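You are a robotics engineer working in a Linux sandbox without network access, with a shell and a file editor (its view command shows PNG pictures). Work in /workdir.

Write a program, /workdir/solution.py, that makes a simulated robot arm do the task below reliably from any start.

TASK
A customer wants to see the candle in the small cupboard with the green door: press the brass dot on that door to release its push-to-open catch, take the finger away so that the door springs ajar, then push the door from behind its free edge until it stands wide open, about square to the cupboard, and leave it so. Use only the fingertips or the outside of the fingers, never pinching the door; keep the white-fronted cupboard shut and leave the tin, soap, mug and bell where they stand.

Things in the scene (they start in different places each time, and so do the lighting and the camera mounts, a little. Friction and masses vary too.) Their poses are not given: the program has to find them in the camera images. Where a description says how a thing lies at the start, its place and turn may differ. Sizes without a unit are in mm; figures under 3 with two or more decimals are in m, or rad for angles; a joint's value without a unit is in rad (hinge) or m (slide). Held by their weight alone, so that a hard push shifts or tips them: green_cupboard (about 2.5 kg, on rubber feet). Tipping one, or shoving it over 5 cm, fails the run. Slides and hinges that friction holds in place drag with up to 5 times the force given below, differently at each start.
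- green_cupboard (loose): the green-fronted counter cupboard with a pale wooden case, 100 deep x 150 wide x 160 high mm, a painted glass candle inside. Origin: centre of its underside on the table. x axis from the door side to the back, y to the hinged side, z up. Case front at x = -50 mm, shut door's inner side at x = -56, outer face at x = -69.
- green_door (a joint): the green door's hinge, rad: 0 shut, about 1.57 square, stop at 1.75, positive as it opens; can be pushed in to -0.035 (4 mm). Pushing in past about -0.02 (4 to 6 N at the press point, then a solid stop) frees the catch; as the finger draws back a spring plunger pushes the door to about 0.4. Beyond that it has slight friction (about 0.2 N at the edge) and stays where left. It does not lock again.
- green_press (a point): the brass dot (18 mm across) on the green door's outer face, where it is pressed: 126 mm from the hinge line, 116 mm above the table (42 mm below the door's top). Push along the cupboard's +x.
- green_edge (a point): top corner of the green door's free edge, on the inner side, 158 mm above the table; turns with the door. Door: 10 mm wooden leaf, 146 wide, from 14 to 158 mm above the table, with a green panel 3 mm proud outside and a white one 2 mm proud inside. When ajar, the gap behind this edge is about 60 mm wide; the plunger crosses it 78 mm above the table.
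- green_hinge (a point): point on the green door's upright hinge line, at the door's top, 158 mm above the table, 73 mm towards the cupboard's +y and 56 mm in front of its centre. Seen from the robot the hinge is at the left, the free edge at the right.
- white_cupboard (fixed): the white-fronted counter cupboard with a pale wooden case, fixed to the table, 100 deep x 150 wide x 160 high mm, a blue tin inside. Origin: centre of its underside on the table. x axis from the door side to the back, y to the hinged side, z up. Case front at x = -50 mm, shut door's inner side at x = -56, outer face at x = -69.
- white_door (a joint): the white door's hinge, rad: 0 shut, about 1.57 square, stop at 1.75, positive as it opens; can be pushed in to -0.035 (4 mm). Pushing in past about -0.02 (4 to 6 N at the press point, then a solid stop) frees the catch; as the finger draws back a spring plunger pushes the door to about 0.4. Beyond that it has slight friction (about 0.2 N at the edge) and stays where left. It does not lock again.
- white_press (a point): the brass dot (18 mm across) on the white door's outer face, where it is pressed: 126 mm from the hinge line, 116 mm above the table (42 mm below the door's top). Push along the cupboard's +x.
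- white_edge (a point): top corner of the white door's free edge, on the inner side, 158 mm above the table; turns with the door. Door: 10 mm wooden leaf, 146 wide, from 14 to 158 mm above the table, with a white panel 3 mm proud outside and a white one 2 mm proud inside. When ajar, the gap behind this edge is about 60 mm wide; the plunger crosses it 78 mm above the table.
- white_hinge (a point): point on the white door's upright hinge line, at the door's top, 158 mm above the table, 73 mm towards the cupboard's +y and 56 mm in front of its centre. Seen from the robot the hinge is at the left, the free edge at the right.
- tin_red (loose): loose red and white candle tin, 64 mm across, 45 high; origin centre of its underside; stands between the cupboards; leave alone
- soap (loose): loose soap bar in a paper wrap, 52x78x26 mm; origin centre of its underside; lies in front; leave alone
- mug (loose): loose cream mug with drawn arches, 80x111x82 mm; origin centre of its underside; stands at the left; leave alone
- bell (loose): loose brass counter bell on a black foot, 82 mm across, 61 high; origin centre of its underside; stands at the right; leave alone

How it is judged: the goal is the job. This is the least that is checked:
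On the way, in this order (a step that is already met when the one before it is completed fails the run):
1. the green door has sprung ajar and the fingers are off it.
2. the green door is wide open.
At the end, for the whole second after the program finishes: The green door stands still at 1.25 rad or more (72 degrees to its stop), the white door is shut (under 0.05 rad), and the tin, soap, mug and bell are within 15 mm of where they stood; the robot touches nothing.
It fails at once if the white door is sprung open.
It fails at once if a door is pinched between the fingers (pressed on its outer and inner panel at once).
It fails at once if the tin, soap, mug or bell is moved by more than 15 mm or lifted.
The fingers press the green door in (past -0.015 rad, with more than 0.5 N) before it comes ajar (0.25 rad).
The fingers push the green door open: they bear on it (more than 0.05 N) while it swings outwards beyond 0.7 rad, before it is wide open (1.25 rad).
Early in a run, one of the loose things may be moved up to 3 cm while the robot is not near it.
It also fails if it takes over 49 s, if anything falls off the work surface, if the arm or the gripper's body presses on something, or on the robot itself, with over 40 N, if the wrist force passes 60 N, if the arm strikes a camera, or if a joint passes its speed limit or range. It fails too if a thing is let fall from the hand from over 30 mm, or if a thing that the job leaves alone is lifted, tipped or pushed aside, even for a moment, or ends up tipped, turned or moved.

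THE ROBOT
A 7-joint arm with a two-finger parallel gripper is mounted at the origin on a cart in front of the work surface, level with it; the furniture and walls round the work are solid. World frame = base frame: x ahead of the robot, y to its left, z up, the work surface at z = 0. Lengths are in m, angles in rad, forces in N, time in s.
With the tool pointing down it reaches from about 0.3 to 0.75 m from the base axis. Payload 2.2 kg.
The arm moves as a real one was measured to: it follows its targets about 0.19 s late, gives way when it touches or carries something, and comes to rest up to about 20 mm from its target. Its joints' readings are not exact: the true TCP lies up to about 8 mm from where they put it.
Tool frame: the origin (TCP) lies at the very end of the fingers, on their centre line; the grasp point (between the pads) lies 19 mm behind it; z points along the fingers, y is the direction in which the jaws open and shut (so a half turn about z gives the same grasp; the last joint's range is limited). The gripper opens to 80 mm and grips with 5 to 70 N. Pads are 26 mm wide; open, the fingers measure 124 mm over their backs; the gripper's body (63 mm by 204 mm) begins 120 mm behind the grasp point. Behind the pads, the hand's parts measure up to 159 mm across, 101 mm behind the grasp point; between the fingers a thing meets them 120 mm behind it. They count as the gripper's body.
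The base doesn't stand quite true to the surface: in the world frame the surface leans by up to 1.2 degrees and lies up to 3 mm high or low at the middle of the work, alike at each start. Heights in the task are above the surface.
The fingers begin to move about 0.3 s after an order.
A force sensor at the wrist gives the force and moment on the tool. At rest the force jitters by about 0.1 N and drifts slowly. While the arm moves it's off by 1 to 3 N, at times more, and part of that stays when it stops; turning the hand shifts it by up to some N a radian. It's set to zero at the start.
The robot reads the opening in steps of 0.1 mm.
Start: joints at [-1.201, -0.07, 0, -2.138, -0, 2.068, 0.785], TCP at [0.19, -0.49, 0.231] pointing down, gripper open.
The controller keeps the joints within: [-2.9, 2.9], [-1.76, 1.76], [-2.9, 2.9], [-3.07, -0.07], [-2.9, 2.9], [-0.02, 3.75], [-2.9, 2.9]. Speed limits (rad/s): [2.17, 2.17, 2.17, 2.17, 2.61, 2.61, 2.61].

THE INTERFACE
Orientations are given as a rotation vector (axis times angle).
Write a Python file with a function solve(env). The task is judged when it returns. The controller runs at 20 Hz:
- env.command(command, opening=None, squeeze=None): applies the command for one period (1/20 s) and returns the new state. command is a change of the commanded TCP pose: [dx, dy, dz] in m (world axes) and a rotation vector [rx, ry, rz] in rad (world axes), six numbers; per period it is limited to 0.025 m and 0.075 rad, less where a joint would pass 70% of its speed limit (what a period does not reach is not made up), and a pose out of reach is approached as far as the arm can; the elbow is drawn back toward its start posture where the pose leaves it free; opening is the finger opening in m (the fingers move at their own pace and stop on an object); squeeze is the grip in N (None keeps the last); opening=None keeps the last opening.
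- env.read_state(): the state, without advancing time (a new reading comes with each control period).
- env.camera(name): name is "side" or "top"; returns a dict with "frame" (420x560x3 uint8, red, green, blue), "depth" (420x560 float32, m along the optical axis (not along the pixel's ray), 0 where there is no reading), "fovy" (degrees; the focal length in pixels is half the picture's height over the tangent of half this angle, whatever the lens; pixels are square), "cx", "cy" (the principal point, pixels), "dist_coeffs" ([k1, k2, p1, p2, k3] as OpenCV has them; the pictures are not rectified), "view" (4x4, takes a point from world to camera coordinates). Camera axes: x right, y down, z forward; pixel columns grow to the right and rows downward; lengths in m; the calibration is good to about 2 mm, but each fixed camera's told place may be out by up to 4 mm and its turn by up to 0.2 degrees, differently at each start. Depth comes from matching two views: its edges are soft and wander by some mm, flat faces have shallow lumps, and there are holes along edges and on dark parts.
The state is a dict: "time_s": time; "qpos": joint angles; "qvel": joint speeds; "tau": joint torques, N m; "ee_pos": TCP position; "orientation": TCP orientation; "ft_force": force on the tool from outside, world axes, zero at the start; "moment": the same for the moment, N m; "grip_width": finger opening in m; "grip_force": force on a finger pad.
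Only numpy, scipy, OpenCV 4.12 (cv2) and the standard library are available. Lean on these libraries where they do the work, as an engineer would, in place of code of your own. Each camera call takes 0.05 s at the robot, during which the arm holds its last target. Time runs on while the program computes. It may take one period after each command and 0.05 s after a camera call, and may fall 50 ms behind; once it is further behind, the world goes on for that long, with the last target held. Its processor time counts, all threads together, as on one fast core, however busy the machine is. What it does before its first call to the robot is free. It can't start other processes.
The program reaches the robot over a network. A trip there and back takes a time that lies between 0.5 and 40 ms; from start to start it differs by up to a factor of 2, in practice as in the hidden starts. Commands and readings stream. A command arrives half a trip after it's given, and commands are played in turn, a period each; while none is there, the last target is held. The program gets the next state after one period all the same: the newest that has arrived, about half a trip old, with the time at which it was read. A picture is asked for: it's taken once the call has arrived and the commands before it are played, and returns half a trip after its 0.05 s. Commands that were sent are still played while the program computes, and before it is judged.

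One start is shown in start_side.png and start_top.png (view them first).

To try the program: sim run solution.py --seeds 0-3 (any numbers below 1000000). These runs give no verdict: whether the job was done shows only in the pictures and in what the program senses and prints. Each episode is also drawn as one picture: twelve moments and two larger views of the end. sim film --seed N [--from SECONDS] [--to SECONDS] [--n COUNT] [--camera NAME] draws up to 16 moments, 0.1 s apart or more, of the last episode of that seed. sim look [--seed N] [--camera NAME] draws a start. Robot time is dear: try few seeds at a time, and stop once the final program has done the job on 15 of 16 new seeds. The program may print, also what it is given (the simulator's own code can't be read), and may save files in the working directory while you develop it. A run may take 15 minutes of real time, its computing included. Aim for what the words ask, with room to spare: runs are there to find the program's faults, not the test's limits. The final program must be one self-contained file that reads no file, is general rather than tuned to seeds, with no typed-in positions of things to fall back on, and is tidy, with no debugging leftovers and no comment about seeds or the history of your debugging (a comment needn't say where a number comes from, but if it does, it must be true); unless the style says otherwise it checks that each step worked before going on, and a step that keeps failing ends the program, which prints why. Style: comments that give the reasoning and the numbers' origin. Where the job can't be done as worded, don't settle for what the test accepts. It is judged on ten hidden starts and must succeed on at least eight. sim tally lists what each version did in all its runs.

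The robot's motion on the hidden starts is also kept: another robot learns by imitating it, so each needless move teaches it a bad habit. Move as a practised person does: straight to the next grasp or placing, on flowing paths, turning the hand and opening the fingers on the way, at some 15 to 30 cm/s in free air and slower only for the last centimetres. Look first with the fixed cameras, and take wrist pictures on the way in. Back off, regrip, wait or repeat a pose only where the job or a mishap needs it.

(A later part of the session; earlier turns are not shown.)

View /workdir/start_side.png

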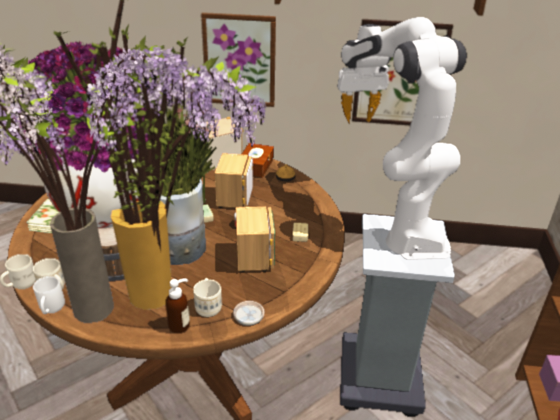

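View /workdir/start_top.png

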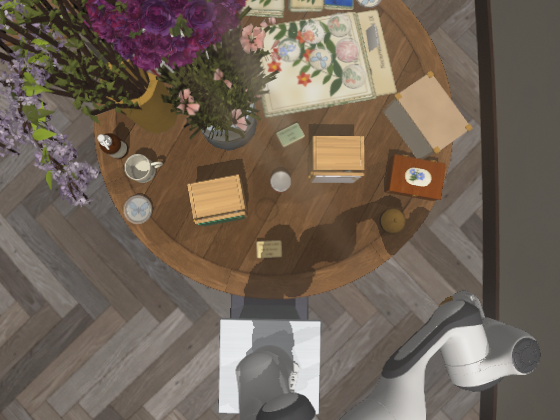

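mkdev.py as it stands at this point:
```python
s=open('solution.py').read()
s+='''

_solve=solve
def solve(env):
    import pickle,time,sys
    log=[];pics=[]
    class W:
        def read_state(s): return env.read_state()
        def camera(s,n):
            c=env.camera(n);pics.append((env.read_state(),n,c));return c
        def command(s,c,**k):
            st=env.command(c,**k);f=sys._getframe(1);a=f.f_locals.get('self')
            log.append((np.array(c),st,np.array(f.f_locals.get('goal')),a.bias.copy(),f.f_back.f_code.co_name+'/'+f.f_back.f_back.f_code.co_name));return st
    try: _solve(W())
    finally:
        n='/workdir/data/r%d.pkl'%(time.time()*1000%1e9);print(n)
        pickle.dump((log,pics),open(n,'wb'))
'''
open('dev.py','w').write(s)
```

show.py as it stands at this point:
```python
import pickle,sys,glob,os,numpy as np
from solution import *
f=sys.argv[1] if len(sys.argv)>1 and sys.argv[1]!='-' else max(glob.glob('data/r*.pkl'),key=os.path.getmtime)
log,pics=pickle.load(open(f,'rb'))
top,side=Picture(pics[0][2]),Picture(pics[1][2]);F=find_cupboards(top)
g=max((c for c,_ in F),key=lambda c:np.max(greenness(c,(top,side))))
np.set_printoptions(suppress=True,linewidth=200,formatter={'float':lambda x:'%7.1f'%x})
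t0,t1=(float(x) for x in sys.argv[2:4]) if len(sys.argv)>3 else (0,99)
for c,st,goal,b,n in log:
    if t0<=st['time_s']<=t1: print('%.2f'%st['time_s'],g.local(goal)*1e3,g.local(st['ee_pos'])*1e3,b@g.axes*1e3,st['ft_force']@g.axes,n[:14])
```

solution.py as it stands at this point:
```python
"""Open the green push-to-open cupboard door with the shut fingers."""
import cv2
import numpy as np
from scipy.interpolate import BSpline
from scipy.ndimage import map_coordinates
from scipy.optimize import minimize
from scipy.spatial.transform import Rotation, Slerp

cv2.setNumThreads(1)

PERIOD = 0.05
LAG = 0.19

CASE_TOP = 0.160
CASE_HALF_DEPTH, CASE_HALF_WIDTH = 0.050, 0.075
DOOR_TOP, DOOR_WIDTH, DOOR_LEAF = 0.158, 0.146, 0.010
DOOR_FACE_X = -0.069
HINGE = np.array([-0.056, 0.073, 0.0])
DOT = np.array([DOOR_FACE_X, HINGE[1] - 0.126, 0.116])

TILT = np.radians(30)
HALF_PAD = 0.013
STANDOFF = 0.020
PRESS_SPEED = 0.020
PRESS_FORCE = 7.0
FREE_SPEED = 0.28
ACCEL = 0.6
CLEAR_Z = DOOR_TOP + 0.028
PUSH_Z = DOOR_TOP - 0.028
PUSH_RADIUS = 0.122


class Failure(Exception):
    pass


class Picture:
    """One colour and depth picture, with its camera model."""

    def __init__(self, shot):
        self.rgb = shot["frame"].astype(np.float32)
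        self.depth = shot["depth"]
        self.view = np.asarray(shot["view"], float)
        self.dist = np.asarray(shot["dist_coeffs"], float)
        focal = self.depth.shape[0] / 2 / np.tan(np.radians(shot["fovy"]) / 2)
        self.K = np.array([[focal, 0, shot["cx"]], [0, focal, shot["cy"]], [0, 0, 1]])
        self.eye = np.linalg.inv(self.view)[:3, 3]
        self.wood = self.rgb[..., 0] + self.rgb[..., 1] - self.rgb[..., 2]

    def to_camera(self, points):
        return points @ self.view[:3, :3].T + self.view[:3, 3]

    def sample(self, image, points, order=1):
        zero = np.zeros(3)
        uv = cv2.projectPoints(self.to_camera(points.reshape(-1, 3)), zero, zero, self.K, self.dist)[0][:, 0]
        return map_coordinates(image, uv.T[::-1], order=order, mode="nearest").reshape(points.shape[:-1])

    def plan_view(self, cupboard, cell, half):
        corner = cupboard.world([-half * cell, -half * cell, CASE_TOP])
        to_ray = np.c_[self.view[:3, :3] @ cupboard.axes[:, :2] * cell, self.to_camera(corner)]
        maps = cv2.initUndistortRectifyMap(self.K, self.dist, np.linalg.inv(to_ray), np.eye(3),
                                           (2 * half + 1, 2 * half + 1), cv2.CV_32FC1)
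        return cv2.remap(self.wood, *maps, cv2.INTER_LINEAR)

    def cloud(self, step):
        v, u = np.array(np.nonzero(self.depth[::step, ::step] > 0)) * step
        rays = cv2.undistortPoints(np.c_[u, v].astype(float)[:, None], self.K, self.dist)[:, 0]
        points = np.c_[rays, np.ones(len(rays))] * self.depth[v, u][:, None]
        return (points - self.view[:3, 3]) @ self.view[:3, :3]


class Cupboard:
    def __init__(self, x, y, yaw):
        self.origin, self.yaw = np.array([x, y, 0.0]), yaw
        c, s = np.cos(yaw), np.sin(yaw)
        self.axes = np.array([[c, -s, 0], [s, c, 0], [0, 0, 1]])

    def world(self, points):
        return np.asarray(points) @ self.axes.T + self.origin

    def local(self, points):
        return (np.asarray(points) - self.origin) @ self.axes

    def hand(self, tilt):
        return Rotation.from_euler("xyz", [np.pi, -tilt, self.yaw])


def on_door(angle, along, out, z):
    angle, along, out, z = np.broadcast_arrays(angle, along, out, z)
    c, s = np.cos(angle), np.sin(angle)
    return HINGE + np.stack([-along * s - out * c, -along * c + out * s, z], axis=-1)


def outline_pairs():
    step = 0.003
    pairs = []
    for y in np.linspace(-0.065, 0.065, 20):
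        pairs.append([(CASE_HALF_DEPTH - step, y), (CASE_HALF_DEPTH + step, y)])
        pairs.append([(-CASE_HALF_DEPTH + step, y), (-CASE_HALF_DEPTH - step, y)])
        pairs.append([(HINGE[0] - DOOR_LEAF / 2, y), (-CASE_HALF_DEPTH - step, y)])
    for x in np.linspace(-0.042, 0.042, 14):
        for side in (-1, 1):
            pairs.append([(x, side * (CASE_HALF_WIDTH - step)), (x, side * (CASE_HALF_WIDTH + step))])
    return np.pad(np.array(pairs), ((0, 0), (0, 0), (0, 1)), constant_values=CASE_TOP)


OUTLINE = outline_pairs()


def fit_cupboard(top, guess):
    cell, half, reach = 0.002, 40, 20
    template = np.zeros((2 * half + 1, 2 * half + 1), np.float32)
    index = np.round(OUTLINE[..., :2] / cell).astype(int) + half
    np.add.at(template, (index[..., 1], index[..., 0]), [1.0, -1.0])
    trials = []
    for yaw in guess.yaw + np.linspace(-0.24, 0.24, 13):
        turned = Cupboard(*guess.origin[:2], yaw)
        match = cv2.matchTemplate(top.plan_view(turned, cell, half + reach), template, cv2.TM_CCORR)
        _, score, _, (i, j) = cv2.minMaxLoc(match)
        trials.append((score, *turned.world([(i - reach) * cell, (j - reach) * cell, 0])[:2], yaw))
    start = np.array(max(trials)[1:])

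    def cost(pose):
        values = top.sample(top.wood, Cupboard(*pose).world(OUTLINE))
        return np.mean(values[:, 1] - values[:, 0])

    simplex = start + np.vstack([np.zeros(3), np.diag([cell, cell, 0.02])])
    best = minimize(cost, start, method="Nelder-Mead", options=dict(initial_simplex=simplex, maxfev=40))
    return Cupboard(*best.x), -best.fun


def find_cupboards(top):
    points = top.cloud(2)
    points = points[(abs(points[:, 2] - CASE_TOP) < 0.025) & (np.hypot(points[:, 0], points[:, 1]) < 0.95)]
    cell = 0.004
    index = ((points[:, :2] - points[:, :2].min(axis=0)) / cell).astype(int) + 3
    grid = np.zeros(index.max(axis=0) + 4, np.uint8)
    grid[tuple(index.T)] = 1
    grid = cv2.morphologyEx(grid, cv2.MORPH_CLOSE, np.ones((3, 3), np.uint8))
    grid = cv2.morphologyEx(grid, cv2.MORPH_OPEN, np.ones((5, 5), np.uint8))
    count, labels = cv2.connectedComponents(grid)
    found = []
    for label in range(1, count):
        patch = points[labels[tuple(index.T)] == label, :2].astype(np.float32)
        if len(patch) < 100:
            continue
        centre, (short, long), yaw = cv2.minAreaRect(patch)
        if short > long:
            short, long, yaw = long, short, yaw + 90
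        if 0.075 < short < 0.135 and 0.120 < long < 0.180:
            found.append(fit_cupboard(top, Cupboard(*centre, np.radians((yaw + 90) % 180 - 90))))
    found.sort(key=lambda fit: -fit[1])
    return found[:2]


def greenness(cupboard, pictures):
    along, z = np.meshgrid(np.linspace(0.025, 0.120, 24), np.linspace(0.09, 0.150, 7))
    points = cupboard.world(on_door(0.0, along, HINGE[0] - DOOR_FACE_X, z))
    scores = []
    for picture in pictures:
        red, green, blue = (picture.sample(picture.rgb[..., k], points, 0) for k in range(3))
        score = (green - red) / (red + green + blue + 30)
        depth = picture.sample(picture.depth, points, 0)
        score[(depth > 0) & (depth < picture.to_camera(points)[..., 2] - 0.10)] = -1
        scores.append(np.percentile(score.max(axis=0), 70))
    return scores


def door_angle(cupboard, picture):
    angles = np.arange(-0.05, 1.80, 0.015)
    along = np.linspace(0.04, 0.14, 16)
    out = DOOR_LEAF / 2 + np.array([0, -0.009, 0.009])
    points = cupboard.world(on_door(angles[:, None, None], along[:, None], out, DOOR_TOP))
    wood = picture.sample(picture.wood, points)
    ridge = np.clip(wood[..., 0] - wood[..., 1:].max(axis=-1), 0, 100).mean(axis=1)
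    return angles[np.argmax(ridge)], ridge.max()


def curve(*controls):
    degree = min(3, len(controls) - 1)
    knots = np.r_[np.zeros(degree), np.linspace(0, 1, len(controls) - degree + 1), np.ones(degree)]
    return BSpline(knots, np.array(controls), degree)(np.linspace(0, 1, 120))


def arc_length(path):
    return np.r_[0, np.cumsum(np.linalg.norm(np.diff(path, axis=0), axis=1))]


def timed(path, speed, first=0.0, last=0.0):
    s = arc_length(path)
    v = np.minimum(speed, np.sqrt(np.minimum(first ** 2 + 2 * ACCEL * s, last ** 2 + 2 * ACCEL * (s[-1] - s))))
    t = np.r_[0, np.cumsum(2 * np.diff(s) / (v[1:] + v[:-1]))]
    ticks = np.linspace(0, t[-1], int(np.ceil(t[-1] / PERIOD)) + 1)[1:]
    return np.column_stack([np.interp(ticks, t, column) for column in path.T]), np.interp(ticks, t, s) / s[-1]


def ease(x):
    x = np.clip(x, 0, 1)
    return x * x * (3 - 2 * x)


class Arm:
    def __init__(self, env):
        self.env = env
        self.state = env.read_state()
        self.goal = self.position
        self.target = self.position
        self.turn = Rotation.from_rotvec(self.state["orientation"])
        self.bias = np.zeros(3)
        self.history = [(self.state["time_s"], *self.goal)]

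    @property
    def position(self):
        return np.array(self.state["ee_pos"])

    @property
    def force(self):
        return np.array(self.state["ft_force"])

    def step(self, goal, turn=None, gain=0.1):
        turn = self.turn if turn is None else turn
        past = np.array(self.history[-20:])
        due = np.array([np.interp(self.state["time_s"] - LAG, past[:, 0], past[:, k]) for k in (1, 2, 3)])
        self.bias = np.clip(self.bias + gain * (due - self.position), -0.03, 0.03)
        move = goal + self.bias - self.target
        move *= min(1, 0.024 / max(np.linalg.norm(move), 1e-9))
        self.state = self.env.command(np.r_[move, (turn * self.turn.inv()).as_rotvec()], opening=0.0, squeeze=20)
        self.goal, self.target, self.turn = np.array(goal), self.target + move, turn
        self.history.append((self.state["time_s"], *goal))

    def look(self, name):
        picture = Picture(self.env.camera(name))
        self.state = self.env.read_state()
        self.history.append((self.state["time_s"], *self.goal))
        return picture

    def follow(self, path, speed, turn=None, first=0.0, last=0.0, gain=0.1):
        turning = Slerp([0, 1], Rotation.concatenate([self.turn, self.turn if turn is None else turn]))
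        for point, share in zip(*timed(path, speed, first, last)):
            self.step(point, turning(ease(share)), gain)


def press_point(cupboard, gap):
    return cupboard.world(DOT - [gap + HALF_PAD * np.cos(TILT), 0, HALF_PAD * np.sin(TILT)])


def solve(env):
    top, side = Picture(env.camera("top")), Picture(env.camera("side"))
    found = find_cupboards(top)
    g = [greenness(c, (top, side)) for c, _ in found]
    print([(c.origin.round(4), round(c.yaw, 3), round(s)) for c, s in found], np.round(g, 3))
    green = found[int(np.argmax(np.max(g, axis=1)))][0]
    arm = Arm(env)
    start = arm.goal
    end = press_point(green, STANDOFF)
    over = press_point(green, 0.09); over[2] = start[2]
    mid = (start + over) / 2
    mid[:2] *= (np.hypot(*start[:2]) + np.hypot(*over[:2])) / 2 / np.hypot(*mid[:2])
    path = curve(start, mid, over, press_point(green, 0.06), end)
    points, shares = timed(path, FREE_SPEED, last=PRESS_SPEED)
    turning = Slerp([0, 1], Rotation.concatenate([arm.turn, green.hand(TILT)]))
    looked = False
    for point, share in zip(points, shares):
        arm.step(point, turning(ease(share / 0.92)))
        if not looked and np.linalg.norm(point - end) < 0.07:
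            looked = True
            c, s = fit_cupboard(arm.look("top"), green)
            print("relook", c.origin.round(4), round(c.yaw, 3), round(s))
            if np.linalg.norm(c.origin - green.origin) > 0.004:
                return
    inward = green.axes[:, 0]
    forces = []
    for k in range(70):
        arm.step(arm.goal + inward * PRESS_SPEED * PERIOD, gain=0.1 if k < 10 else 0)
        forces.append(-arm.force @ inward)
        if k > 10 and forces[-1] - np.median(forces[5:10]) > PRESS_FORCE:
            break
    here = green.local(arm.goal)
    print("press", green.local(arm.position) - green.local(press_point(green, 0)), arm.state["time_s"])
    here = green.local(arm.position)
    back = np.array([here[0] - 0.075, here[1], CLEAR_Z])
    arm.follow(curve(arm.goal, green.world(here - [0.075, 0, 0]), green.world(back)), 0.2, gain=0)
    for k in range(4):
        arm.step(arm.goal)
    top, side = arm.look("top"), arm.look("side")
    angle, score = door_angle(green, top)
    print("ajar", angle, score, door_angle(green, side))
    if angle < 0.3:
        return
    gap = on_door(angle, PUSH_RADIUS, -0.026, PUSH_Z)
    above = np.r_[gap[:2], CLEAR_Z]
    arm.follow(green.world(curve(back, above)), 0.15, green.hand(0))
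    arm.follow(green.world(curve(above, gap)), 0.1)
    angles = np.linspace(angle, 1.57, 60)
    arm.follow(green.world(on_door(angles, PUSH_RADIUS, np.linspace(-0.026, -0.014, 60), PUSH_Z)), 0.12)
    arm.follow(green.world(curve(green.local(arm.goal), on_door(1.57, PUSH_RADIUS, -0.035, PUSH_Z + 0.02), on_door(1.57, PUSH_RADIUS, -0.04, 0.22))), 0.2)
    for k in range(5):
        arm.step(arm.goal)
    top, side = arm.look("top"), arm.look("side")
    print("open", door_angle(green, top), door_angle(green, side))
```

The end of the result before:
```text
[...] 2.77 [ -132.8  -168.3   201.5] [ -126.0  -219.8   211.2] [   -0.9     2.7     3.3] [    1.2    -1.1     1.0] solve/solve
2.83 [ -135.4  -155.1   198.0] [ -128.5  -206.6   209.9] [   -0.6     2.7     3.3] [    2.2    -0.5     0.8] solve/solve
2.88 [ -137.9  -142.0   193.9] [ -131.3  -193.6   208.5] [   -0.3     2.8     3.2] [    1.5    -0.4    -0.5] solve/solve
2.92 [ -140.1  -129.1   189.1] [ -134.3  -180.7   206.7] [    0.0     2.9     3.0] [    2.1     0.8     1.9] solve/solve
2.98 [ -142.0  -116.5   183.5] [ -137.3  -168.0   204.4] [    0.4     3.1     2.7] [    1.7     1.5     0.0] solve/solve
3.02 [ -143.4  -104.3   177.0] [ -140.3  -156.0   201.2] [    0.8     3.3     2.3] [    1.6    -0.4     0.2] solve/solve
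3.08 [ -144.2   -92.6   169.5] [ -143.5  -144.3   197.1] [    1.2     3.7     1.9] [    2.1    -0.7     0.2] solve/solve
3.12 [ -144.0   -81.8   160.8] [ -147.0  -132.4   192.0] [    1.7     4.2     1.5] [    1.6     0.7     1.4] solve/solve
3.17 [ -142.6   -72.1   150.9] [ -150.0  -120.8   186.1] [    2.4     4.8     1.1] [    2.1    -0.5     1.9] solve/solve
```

```bash
cd /workdir; python3 - <<'E'
s=open('solution.py').read()
a=s.index("    looked = False");b=s.index("    inward = green")
s=s[:a]+'''    k0 = int(np.argmax(np.linalg.norm(points - end, axis=1) < 0.10))
    for point, share in zip(points[:k0], shares[:k0]):
        arm.step(point, turning(ease(share / 0.92)))
    green, s = fit_cupboard(arm.look("top"), green)
    print("relook", green.origin.round(4), round(green.yaw, 3), round(s))
    shift = press_point(green, STANDOFF) - end
    turning = Slerp([0, 1], Rotation.concatenate([arm.turn, green.hand(TILT)]))
    for k, point in enumerate(points[k0:]):
        blend = ease((k + 1) / (len(points) - k0) / 0.8)
        arm.step(point + blend * shift, turning(blend))
'''+s[b:]
s=s.replace("np.linspace(0, 1, 120))","np.linspace(0, 1, 500))").replace("1.57, 60)","1.57, 300)").replace("-0.014, 60)","-0.014, 300)")
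open('solution.py','w').write(s)
s=open('show.py').read()
s=s.replace("np.set_print","g=fit_cupboard(Picture(pics[2][2]),g)[0]\nnp.set_print")
open('show.py','w').write(s)
E
python3 mkdev.py; sim run dev.py --seeds 4; python3 show.py - 2.9 99
```

```text
seed 4: ran (13.02 s, 0.06 s of it while the program computed)
  peaks (forces smoothed over 0.04 s; joint_speed as a share of its limit): {'wrist_N': 9.25, 'joint_speed': 0.72}
  printed:
    [(array([ 0.632 , -0.2459,  0.    ]), np.float64(0.078), 153), (array([0.6195, 0.2294, 0.    ]), np.float64(-0.208), 151)] [[ 0.003 -0.005]
     [ 0.178  0.108]]
    relook [0.6372 0.2206 0.    ] -0.213 152
    press [ 0.01293516  0.00867727 -0.00308449] 5.9917
    ajar 0.325 99.901505 (np.float64(0.34), np.float32(86.7771))
    open (np.float64(1.525), np.float32(50.136623)) (np.float64(1.6449999999999998), np.float32(51.79789))
    /workdir/data/r214907385.pkl
seed 4 drawn, picture: /workdir/pics/film_8_4.png
1 run
2.92 [ -158.6  -124.9   189.1] [ -152.5  -176.4   206.7] [   -0.0     2.9     3.0] [    2.1     0.8     1.9] solve/solve
2.98 [ -160.5  -112.3   183.5] [ -155.5  -163.7   204.4] [    0.4     3.1     2.7] [    1.7     1.5     0.1] solve/solve
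3.09 [ -161.5  -100.2   177.0] [ -163.2  -136.3   195.5] [    0.8     3.5     2.3] [    1.6     0.0    -1.2] solve/solve
3.14 [ -161.0   -88.9   169.5] [ -167.0  -126.3   190.7] [    1.4     4.0     1.9] [    1.0     1.8     0.6] solve/solve
3.19 [ -158.9   -78.5   160.8] [ -170.0  -118.4   186.4] [    2.1     4.9     1.4] [    2.8    -0.5     0.5] solve/solve
3.24 [ -155.2   -69.3   150.9] [ -171.4  -111.1   182.2] [    3.1     5.5     1.1] [    1.7    -0.7    -0.2] solve/solve
3.29 [ -149.5   -62.0   140.4] [ -171.2  -103.6   177.4] [    4.1     5.6     1.1] [    2.2    -0.6     1.6] solve/solve
3.34 [ -142.1   -57.3   130.7] [ -169.8   -95.8   171.3] [    5.1     6.2     0.9] [    2.4    -0.9     1.2] solve/solve
3.39 [ -133.6   -54.6   122.5] [ -167.4   -88.4   164.1] [    6.0     7.1     0.6] [    2.7     0.7     1.1] solve/solve
3.44 [ -124.7   -53.5   116.5] [ -164.0   -82.2   156.1] [    7.0     8.2     0.0] [    3.2     0.7     0.5] solve/solve
3.49 [ -116.5   -53.1   112.7] [ -159.5   -77.6   148.0] [    8.0     9.7    -0.7] [    1.1     1.2    -0.3] solve/solve
3.54 [ -109.9   -53.1   110.7] [ -154.1   -74.3   140.5] [    9.1    11.3    -1.6] [    1.6     0.5    -0.3] solve/solve
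3.59 [ -105.2   -53.0   109.8] [ -147.8   -72.3   133.8] [   10.5    13.1    -2.8] [    2.1     1.1     0.1] solve/solve
3.64 [ -102.0   -53.0   109.5] [ -140.7   -70.9   128.2] [   12.1    14.9    -4.0] [    1.3     1.2    -2.0] solve/solve
3.69 [ -100.3   -53.0   109.5] [ -133.2   -69.7   123.7] [   13.9    16.6    -5.3] [    1.6    -0.8    -0.5] solve/solve
3.74 [  -99.3   -53.0   109.5] [ -125.8   -68.6   120.3] [   15.7    18.3    -6.4] [    2.6    -0.7    -0.1] solve/solve
3.79 [  -98.3   -53.0   109.5] [ -118.8   -67.1   117.9] [   17.3    19.8    -7.4] [    2.7     0.0     0.0] solve/solve
3.84 [  -97.3   -53.0   109.5] [ -112.7   -65.3   116.4] [   18.8    21.2    -8.2] [    2.4    -0.6     0.8] solve/solve
3.89 [  -96.3   -53.0   109.5] [ -107.6   -63.2   115.4] [   19.9    22.5    -8.9] [    2.2    -0.9    -0.6] solve/solve
3.94 [  -95.3   -53.0   109.5] [ -103.6   -60.8   114.8] [   20.6    23.5    -9.5] [    2.1    -1.0    -0.2] solve/solve
3.99 [  -94.3   -53.0   109.5] [ -100.4   -58.2   114.2] [   21.1    24.3   -10.0] [    2.6    -1.4    -0.1] solve/solve
4.04 [  -93.3   -53.0   109.5] [  -97.9   -55.7   113.8] [   21.3    24.8   -10.5] [    2.2    -1.1    -0.8] solve/solve
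4.09 [  -92.3   -53.0   109.5] [  -95.8   -53.4   113.3] [   21.4    25.1   -10.9] [    2.4    -0.5    -0.4] solve/solve
4.14 [  -91.3   -53.0   109.5] [  -94.2   -51.4   112.8] [   21.4    25.1   -11.3] [    2.4    -0.8     0.0] solve/solve
4.19 [  -90.3   -53.0   109.5] [  -93.0   -49.7   112.3] [   21.3    24.9   -11.6] [    2.2    -1.3     0.1] solve/solve
4.24 [  -89.3   -53.0   109.5] [  -92.0   -48.5   111.8] [   21.3    24.9   -11.6] [    2.4    -0.9    -0.2] solve/solve
4.29 [  -88.3   -53.0   109.5] [  -91.2   -47.7   111.4] [   21.3    24.9   -11.6] [    2.3    -0.7    -0.6] solve/solve
4.34 [  -87.3   -53.0   109.5] [  -90.3   -47.3   111.0] [   21.3    24.9   -11.6] [    2.2    -0.7    -0.1] solve/solve
4.39 [  -86.3   -53.0   109.5] [  -89.5   -47.1   110.7] [   21.3    24.9   -11.6] [    2.0    -0.7    -0.0] solve/solve
4.44 [  -85.3   -53.0   109.5] [  -88.6   -47.1   110.5] [   21.3    24.9   -11.6] [    2.3    -0.8     0.1] solve/solve
4.49 [  -84.3   -53.0   109.5] [  -87.6   -47.0   110.4] [   21.3    24.9   -11.6] [    2.0    -0.6    -0.1] solve/solve
4.54 [  -83.3   -53.0   109.5] [  -86.7   -47.0   110.4] [   21.3    24.9   -11.6] [    2.0    -0.4    -0.3] solve/solve
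4.59 [  -82.3   -53.0   109.5] [  -85.7   -47.0   110.3] [   21.3    24.9   -11.6] [    2.0    -0.2     0.0] solve/solve
4.64 [  -81.3   -53.0   109.5] [  -84.8   -46.9   110.3] [   21.3    24.9   -11.6] [    2.3    -0.7     0.0] solve/solve
4.69 [  -80.3   -53.0   109.5] [  -83.8   -46.8   110.3] [   21.3    24.9   -11.6] [    2.3    -0.6     0.2] solve/solve
4.74 [  -79.3   -53.0   109.5] [  -82.9   -46.7   110.3] [   21.3    24.9   -11.6] [    2.3    -0.5     0.4] solve/solve
4.79 [  -78.3   -53.0   109.5] [  -82.0   -46.6   110.3] [   21.3    24.9   -11.6] [    2.3    -1.1     0.9] solve/solve
4.84 [  -77.3   -53.0   109.5] [  -81.1   -46.5   110.3] [   21.3    24.9   -11.6] [    2.3    -0.4     0.8] solve/solve
4.89 [  -76.3   -53.0   109.5] [  -80.1   -46.4   110.3] [   21.3    24.9   -11.6] [    2.2    -0.2     0.4] solve/solve
4.94 [  -75.3   -53.0   109.5] [  -79.2   -46.3   110.3] [   21.3    24.9   -11.6] [    1.8    -0.4     0.2] solve/solve
4.99 [  -74.3   -53.0   109.5] [  -78.3   -46.2   110.3] [   21.3    24.9   -11.6] [    2.0    -0.5     0.1] solve/solve
5.04 [  -73.3   -53.0   109.5] [  -77.4   -46.2   110.4] [   21.3    24.9   -11.6] [    2.1    -0.2    -0.1] solve/solve
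5.09 [  -72.3   -53.0   109.5] [  -76.5   -46.1   110.4] [   21.3    24.9   -11.6] [    1.7     0.1     0.1] solve/solve
5.14 [  -71.3   -53.0   109.5] [  -75.5   -46.0   110.4] [   21.3    24.9   -11.6] [    1.8     0.0    -0.1] solve/solve
5.19 [  -70.3   -53.0   109.5] [  -74.6   -46.0   110.4] [   21.3    24.9   -11.6] [    1.9    -0.4    -0.1] solve/solve
5.24 [  -69.3   -53.0   109.5] [  -73.7   -45.9   110.5] [   21.3    24.9   -11.6] [    1.8    -0.5    -0.0] solve/solve
5.29 [  -68.3   -53.0   109.5] [  -73.1   -45.8   110.3] [   21.3    24.9   -11.6] [    0.1    -0.9     1.5] solve/solve
5.34 [  -67.3   -53.0   109.5] [  -72.8   -45.7   109.8] [   21.3    24.9   -11.6] [   -1.0    -1.3     1.7] solve/solve
5.39 [  -66.3   -53.0   109.5] [  -72.8   -45.5   109.3] [   21.3    24.9   -11.6] [   -1.5    -1.3     1.8] solve/solve
5.44 [  -65.3   -53.0   109.5] [  -72.7   -45.2   108.8] [   21.3    24.9   -11.6] [   -1.7    -1.2     1.7] solve/solve
5.49 [  -64.3   -53.0   109.5] [  -72.6   -45.0   108.4] [   21.3    24.9   -11.6] [   -1.7    -1.3     1.9] solve/solve
5.54 [  -63.3   -53.0   109.5] [  -72.4   -44.8   108.0] [   21.3    24.9   -11.6] [   -2.7    -1.6     2.1] solve/solve
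5.59 [  -62.3   -53.0   109.5] [  -72.2   -44.6   107.6] [   21.3    24.9   -11.6] [   -3.2    -1.3     2.7] solve/solve
5.64 [  -61.3   -53.0   109.5] [  -72.0   -44.4   107.2] [   21.3    24.9   -11.6] [   -3.5    -1.2     2.7] solve/solve
5.69 [  -60.3   -53.0   109.5] [  -71.8   -44.3   106.8] [   21.3    24.9   -11.6] [   -3.4    -1.8     2.6] solve/solve
5.74 [  -59.3   -53.0   109.5] [  -71.3   -44.2   106.6] [   21.3    24.9   -11.6] [   -3.2    -1.8     2.8] solve/solve
5.79 [  -58.3   -53.0   109.5] [  -70.7   -44.1   106.4] [   21.3    24.9   -11.6] [   -3.8    -1.8     2.8] solve/solve
5.84 [  -57.3   -53.0   109.5] [  -70.0   -44.2   106.4] [   21.3    24.9   -11.6] [   -2.5    -1.6     1.8] solve/solve
5.89 [  -56.3   -53.0   109.5] [  -69.0   -44.2   106.5] [   21.3    24.9   -11.6] [   -2.7    -1.9     1.4] solve/solve
5.94 [  -55.3   -53.0   109.5] [  -68.0   -44.3   106.6] [   21.3    24.9   -11.6] [   -2.9    -1.6     1.4] solve/solve
5.99 [  -54.3   -53.0   109.5] [  -67.3   -44.3   106.4] [   21.3    24.9   -11.6] [   -6.2    -2.4     3.9] solve/solve
6.04 [  -55.0   -52.9   109.5] [  -67.3   -44.1   106.0] [   21.3    24.9   -11.6] [   -6.5    -2.5     3.7] follow/solve
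6.09 [  -57.0   -52.7   109.4] [  -67.4   -43.9   105.5] [   21.3    24.9   -11.6] [   -6.1    -2.3     3.4] follow/solve
6.14 [  -60.5   -52.4   109.4] [  -67.4   -43.7   105.1] [   21.3    24.9   -11.6] [   -6.0    -2.4     3.2] follow/solve
6.19 [  -65.3   -51.9   109.4] [  -67.4   -43.7   105.1] [   21.3    24.9   -11.6] [   -6.2    -2.4     3.8] follow/solve
6.24 [  -71.5   -51.3   109.7] [  -67.4   -43.6   105.1] [   21.3    24.9   -11.6] [   -5.6    -3.1     3.7] follow/solve
6.29 [  -79.1   -50.6   110.5] [  -67.8   -43.2   105.1] [   21.3    24.9   -11.6] [   -3.3    -3.0     1.1] follow/solve
6.34 [  -87.9   -49.7   112.0] [  -68.7   -43.3   105.4] [   21.3    24.9   -11.6] [    0.0    -1.7    -1.1] follow/solve
6.39 [  -97.1   -48.8   114.4] [  -70.2   -43.2   106.4] [   21.3    24.9   -11.6] [    1.2    -1.8    -1.0] follow/solve
6.44 [ -106.1   -47.9   117.9] [  -73.2   -42.7   108.0] [   21.3    24.9   -11.6] [    1.3    -1.3    -1.7] follow/solve
6.49 [ -114.4   -47.1   122.6] [  -77.7   -41.6   110.1] [   21.3    24.9   -11.6] [    1.6    -0.9    -1.0] follow/solve
6.54 [ -121.9   -46.3   128.5] [  -83.7   -40.1   112.7] [   21.3    24.9   -11.6] [    2.7    -0.3    -0.8] follow/solve
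6.59 [ -128.3   -45.7   135.7] [  -90.6   -38.0   115.9] [   21.3    24.9   -11.6] [    1.2    -0.9    -0.9] follow/solve
6.64 [ -133.4   -45.2   143.8] [  -97.9   -35.8   119.8] [   21.3    24.9   -11.6] [    2.2    -0.9    -0.0] follow/solve
6.69 [ -137.3   -44.8   152.6] [ -105.0   -33.7   124.3] [   21.3    24.9   -11.6] [    2.0    -0.9    -0.7] follow/solve
6.74 [ -139.8   -44.6   161.2] [ -111.7   -32.0   129.6] [   21.3    24.9   -11.6] [    1.1     0.2    -0.4] follow/solve
6.79 [ -141.1   -44.4   168.7] [ -117.6   -30.7   135.7] [   21.3    24.9   -11.6] [    1.0    -0.3    -1.7] follow/solve
6.84 [ -141.9   -44.4   174.9] [ -122.6   -29.8   142.7] [   21.3    24.9   -11.6] [    1.9    -0.1    -0.4] follow/solve
6.89 [ -142.2   -44.3   179.8] [ -126.5   -28.8   150.3] [   21.3    24.9   -11.6] [    1.9     0.3     0.4] follow/solve
6.94 [ -142.3   -44.3   183.2] [ -129.3   -27.9   157.9] [   21.3    24.9   -11.6] [    2.3     0.8     1.6] follow/solve
6.99 [ -142.3   -44.3   185.3] [ -131.1   -27.2   164.9] [   21.3    24.9   -11.6] [    3.2     0.1     1.1] follow/solve
7.04 [ -142.3   -44.3   186.0] [ -132.3   -27.2   170.8] [   21.3    24.9   -11.6] [    1.8    -0.5     1.0] follow/solve
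7.09 [ -142.3   -44.3   186.0] [ -133.1   -27.5   175.5] [   20.3    23.2   -11.1] [    1.8    -1.0     0.5] solve/solve
7.14 [ -142.3   -44.3   186.0] [ -133.5   -27.8   178.9] [   19.4    21.5   -10.6] [    2.4    -0.7     0.4] solve/solve
7.19 [ -142.3   -44.3   186.0] [ -133.7   -28.3   181.2] [   18.5    19.9   -10.1] [    2.4    -0.9     0.2] solve/solve
7.24 [ -142.3   -44.3   186.0] [ -133.9   -28.9   183.0] [   17.7    18.3    -9.7] [    2.1    -0.5     0.3] solve/solve
7.42 [ -141.6   -44.4   186.0] [ -135.1   -33.0   186.1] [   16.9    17.0    -9.7] [    2.1    -0.6     0.2] follow/solve
7.47 [ -139.5   -44.6   186.0] [ -135.6   -33.6   186.1] [   16.2    15.9    -9.7] [    2.1    -0.5     0.3] follow/solve
7.53 [ -135.9   -44.9   186.0] [ -136.0   -34.2   185.9] [   15.5    14.8    -9.7] [    2.1    -0.5    -0.0] follow/solve
7.58 [ -130.9   -45.4   186.0] [ -136.2   -35.1   186.0] [   14.9    13.8    -9.7] [    1.6    -0.4     0.0] follow/solve
7.62 [ -124.5   -46.0   186.0] [ -135.8   -36.6   186.3] [   14.3    12.9    -9.7] [    1.6     0.0    -0.2] follow/solve
7.67 [ -117.3   -46.6   186.0] [ -134.8   -39.5   186.8] [   13.8    12.1    -9.7] [    1.8     0.6     0.3] follow/solve
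7.72 [ -110.0   -47.3   186.0] [ -133.7   -43.7   186.9] [   13.4    11.6    -9.8] [    1.3    -0.4    -0.1] follow/solve
7.78 [ -102.7   -48.0   186.0] [ -132.4   -48.7   187.1] [   13.2    11.5    -9.9] [    1.4    -1.9    -0.6] follow/solve
7.83 [  -95.4   -48.6   186.0] [ -130.8   -53.2   187.9] [   13.5    11.8   -10.0] [    1.3    -1.9    -0.8] follow/solve
7.88 [  -88.1   -49.3   186.0] [ -128.7   -56.1   189.6] [   14.3    12.5   -10.2] [    2.5    -0.7     0.2] follow/solve
7.92 [  -81.7   -49.9   186.0] [ -125.7   -57.2   192.0] [   15.6    13.4   -10.6] [    1.2     0.5    -0.1] follow/solve
7.97 [  -76.7   -50.3   186.0] [ -121.0   -57.1   195.3] [   17.3    14.4   -11.2] [    0.9     0.1    -1.3] follow/solve
8.03 [  -73.2   -50.7   186.0] [ -114.0   -56.3   200.0] [   19.3    15.3   -12.1] [    1.7     0.1     0.9] follow/solve
8.07 [  -71.0   -50.9   186.0] [ -105.2   -55.3   205.3] [   21.3    16.1   -13.5] [    2.5    -0.5     0.9] follow/solve
8.12 [  -70.3   -50.9   186.0] [  -95.6   -54.7   208.6] [   23.1    16.7   -15.4] [    3.4    -0.2     2.0] follow/solve
8.18 [  -70.3   -50.9   185.3] [  -85.8   -54.8   208.7] [   24.6    17.1   -17.7] [    4.0    -1.7     2.5] follow/solve
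8.22 [  -70.3   -50.9   183.2] [  -76.7   -55.5   205.7] [   25.6    17.6   -19.9] [    5.2    -0.8     2.4] follow/solve
8.28 [  -70.3   -50.9   179.7] [  -69.3   -56.1   200.0] [   26.0    18.1   -21.9] [    4.6    -0.5     1.5] follow/solve
8.32 [  -70.3   -50.9   175.0] [  -64.2   -56.3   192.6] [   25.8    18.6   -23.3] [    4.7    -0.7     0.6] follow/solve
8.38 [  -70.3   -50.9   170.1] [  -61.6   -55.9   184.4] [   25.2    19.1   -24.0] [    3.3    -1.1     0.1] follow/solve
8.43 [  -70.3   -50.9   165.3] [  -61.4   -55.2   175.9] [   24.3    19.6   -23.9] [    2.7    -1.4    -0.4] follow/solve
8.47 [  -70.3   -50.9   160.4] [  -62.9   -54.1   167.9] [   23.4    20.0   -23.3] [    3.0    -0.8    -0.2] follow/solve
8.53 [  -70.3   -50.9   155.6] [  -65.0   -52.4   160.9] [   22.7    20.4   -22.2] [    1.8    -2.0    -1.5] follow/solve
8.57 [  -70.3   -50.9   150.7] [  -66.9   -50.1   155.2] [   22.2    20.5   -20.9] [    2.2    -1.4    -1.5] follow/solve
8.62 [  -70.3   -50.9   145.9] [  -68.4   -47.7   150.9] [   21.8    20.4   -19.5] [    3.0    -1.3    -0.8] follow/solve
8.68 [  -70.3   -50.9   141.0] [  -69.3   -45.4   147.4] [   21.6    20.1   -18.2] [    3.7    -0.7    -0.4] follow/solve
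8.72 [  -70.3   -50.9   136.3] [  -69.9   -43.7   144.6] [   21.5    19.6   -17.0] [    3.3    -0.1     0.1] follow/solve
8.78 [  -70.3   -50.9   132.8] [  -70.0   -42.7   142.0] [   21.5    18.8   -16.0] [    3.6    -0.2     0.4] follow/solve
8.82 [  -70.3   -50.9   130.7] [  -70.0   -42.4   139.4] [   21.5    18.0   -15.2] [    3.3    -0.3     0.2] follow/solve
8.88 [  -70.3   -50.9   130.0] [  -69.9   -42.6   136.7] [   21.4    17.2   -14.6] [    3.3    -0.6     0.4] follow/solve
8.93 [  -71.1   -50.8   130.0] [  -69.6   -43.4   134.1] [   21.4    16.3   -14.3] [    3.3    -0.1     0.4] follow/solve
8.97 [  -73.2   -50.5   130.0] [  -69.4   -44.4   131.7] [   21.3    15.6   -14.1] [    3.9    -0.4    -0.2] follow/solve
9.03 [  -76.8   -49.9   130.0] [  -69.1   -45.6   129.8] [   21.2    14.9   -14.1] [    3.1    -0.7    -0.2] follow/solve
9.07 [  -81.9   -48.9   130.0] [  -68.8   -46.6   128.2] [   21.1    14.4   -14.0] [    3.3    -1.1     0.5] follow/solve
9.12 [  -87.6   -47.4   130.0] [  -68.9   -47.0   126.7] [   20.9    14.0   -13.8] [    3.6    -1.3     0.9] follow/solve
9.18 [  -93.3   -45.7   130.0] [  -69.8   -46.8   125.2] [   20.7    13.6   -13.5] [    3.8    -0.9     0.9] follow/solve
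9.22 [  -98.9   -43.7   130.0] [  -71.6   -45.9   123.9] [   20.3    13.2   -13.0] [    5.2    -1.5     0.7] follow/solve
9.28 [ -104.4   -41.4   130.0] [  -74.5   -44.5   122.9] [   19.6    12.9   -12.4] [    5.6    -2.0     0.8] follow/solve
9.32 [ -109.7   -38.9   130.0] [  -78.2   -42.9   122.6] [   18.8    12.5   -11.7] [    5.1    -1.6     1.7] follow/solve
9.38 [ -115.0   -36.2   130.0] [  -82.6   -40.9   122.9] [   17.7    12.0   -10.9] [    5.7    -1.1     0.2] follow/solve
9.43 [ -120.1   -33.1   130.0] [  -87.7   -38.7   123.4] [   16.5    11.6   -10.2] [    5.4    -0.6    -0.0] follow/solve
9.47 [ -125.1   -29.9   130.0] [  -93.4   -36.2   124.1] [   15.3    11.1    -9.6] [    6.2    -0.6     0.8] follow/solve
9.53 [ -129.9   -26.4   130.0] [  -99.6   -33.6   125.0] [   14.1    10.7    -9.0] [    5.8    -1.4     0.4] follow/solve
9.57 [ -134.5   -22.7   130.0] [ -106.0   -31.0   126.1] [   13.0    10.2    -8.5] [    5.4    -1.5     1.3] follow/solve
9.62 [ -138.9   -18.8   130.0] [ -112.5   -28.3   127.2] [   12.0     9.7    -8.1] [    5.6    -1.4     0.6] follow/solve
9.68 [ -143.2   -14.7   130.0] [ -119.0   -25.6   128.3] [   11.1     9.3    -7.8] [    5.2    -1.5     1.2] follow/solve
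9.72 [ -147.2   -10.3   130.0] [ -125.4   -22.8   129.4] [   10.4     9.0    -7.6] [    4.5    -1.2     1.2] follow/solve
9.78 [ -151.1    -5.8   130.0] [ -131.6   -20.0   130.3] [    9.9     8.7    -7.6] [    4.6    -1.8     1.5] follow/solve
9.82 [ -154.7    -1.1   130.0] [ -137.5   -17.0   131.1] [    9.5     8.5    -7.6] [    4.5    -2.3     0.6] follow/solve
9.88 [ -158.1     3.8   130.0] [ -143.1   -13.8   131.8] [    9.3     8.4    -7.7] [    3.6    -2.4     1.2] follow/solve
9.93 [ -161.3     8.8   130.0] [ -148.3   -10.5   132.3] [    9.2     8.4    -7.9] [    4.5    -2.0     1.0] follow/solve
9.97 [ -164.2    13.9   130.0] [ -153.1    -6.9   132.7] [    9.2     8.5    -8.1] [    4.1    -2.3     1.4] follow/solve
10.03 [ -166.8    19.2   130.0] [ -157.5    -3.2   132.9] [    9.3     8.7    -8.4] [    3.5    -2.4     0.9] follow/solve
10.07 [ -169.2    24.7   130.0] [ -161.5     1.0   133.0] [    9.6     9.0    -8.7] [    3.3    -2.3     0.6] follow/solve
10.12 [ -171.4    30.2   130.0] [ -165.2     5.4   133.0] [    9.8     9.4    -9.0] [    4.1    -1.0     1.0] follow/solve
10.18 [ -173.3    35.8   130.0] [ -169.0     9.7   132.8] [   10.2     9.8    -9.3] [    4.0    -1.7     1.3] follow/solve
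10.22 [ -174.9    41.5   130.0] [ -172.6    13.9   132.7] [   10.6    10.4    -9.6] [    3.9    -0.3     1.4] follow/solve
10.28 [ -176.2    47.3   130.0] [ -176.4    18.0   132.6] [   11.1    11.0    -9.8] [    3.5    -1.8     0.1] follow/solve
10.32 [ -177.1    52.4   130.0] [ -179.9    22.4   132.8] [   11.8    11.8   -10.1] [    3.3    -2.1    -0.5] follow/solve
10.38 [ -177.6    56.0   130.0] [ -183.0    27.4   133.1] [   12.6    12.7   -10.4] [    3.0    -2.1    -0.6] follow/solve
10.43 [ -177.9    58.2   130.0] [ -185.4    33.0   133.6] [   13.6    13.6   -10.7] [    2.8    -1.8    -0.1] follow/solve
10.47 [ -178.0    58.9   130.0] [ -187.1    38.7   134.0] [   14.6    14.6   -11.1] [    2.9    -2.0     0.1] follow/solve
10.53 [ -178.0    58.4   130.5] [ -188.1    44.1   134.2] [   15.7    15.6   -11.5] [    2.4    -1.5    -0.5] follow/solve
10.57 [ -178.0    57.0   132.0] [ -188.4    48.8   134.0] [   16.7    16.5   -11.9] [    2.7    -1.5     0.4] follow/solve
10.62 [ -178.0    54.8   134.6] [ -188.2    52.5   133.6] [   17.8    17.2   -12.3] [    2.0    -1.6     0.9] follow/solve
10.68 [ -178.0    52.1   138.5] [ -187.6    55.2   133.1] [   18.8    17.8   -12.6] [    2.0    -1.1     1.1] follow/solve
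10.72 [ -178.0    49.1   143.8] [ -186.3    56.6   132.8] [   19.8    18.2   -13.0] [    2.0    -1.3    -0.3] follow/solve
10.78 [ -178.0    46.0   150.6] [ -184.3    56.9   132.9] [   20.6    18.3   -13.2] [    2.6    -1.4    -0.7] follow/solve
10.82 [ -178.0    43.0   159.0] [ -181.9    56.4   133.8] [   21.3    18.3   -13.2] [    3.0    -0.9    -1.0] follow/solve
10.88 [ -178.0    40.4   168.1] [ -179.1    55.4   135.4] [   21.7    18.1   -13.0] [    2.5    -0.5    -0.6] follow/solve
10.93 [ -178.0    38.3   177.4] [ -176.1    53.9   137.9] [   21.8    17.7   -12.6] [    3.1    -0.4    -1.4] follow/solve
10.97 [ -178.0    36.6   186.8] [ -173.3    51.9   141.9] [   21.6    17.1   -11.9] [    3.8     0.4    -0.6] follow/solve
11.03 [ -178.0    35.3   195.6] [ -170.9    49.8   147.5] [   21.1    16.5   -10.9] [    3.3     0.0    -0.2] follow/solve
11.07 [ -178.0    34.4   203.0] [ -168.9    47.6   154.9] [   20.4    15.7    -9.5] [    2.7     0.5    -0.3] follow/solve
11.12 [ -178.0    33.8   209.1] [ -167.5    45.4   163.8] [   19.5    15.0    -8.0] [    3.1    -0.7     0.5] follow/solve
11.18 [ -178.0    33.4   213.9] [ -166.6    43.4   173.8] [   18.4    14.2    -6.5] [    3.7    -1.2     0.1] follow/solve
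11.22 [ -178.0    33.1   217.3] [ -166.2    41.6   184.2] [   17.3    13.5    -5.0] [    3.0    -0.8     0.8] follow/solve
11.28 [ -178.0    33.0   219.3] [ -166.6    40.1   194.4] [   16.1    12.9    -3.7] [    3.1    -0.9     1.3] follow/solve
11.32 [ -178.0    32.9   220.0] [ -167.4    38.8   203.7] [   15.0    12.3    -2.7] [    2.7    -0.8    -0.4] follow/solve
11.38 [ -178.0    32.9   220.0] [ -168.8    37.6   211.8] [   13.9    11.8    -2.1] [    1.6    -0.3     0.9] solve/solve
11.43 [ -178.0    32.9   220.0] [ -170.3    36.7   218.2] [   13.0    11.4    -1.8] [    2.8    -0.5     0.8] solve/solve
11.47 [ -178.0    32.9   220.0] [ -172.0    35.9   222.9] [   12.3    11.0    -1.9] [    3.5    -0.1     0.4] solve/solve
11.53 [ -178.0    32.9   220.0] [ -173.4    35.6   226.2] [   11.7    10.7    -2.2] [    2.9    -0.8    -0.1] solve/solve
11.57 [ -178.0    32.9   220.0] [ -174.4    35.5   228.1] [   11.2    10.5    -2.8] [    2.8    -0.8     0.1] solve/solve
```

View /workdir/pics/film_8_4.png

```bash
cd /workdir; cat > sp.py <<'E'
import pickle,sys,glob,os,numpy as np,cv2
fs=sys.argv[1:] or [max(glob.glob('data/r*.pkl'),key=os.path.getmtime)]
rows=[]
for f in fs:
  log,pics=pickle.load(open(f,'rb'))
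  r=[cv2.resize(c['frame'][100:320,(150 if n=='top' else 140):(400 if n=='top' else 390),::-1],None,fx=1.6,fy=1.6,interpolation=cv2.INTER_CUBIC) for st,n,c in pics[2:7]]
  r+=[r[0]*0]*(5-len(r));rows.append(np.hstack(r))
cv2.imwrite('pics/p.png',np.vstack(rows))
E
python3 sp.py
```

View /workdir/pics/p.png

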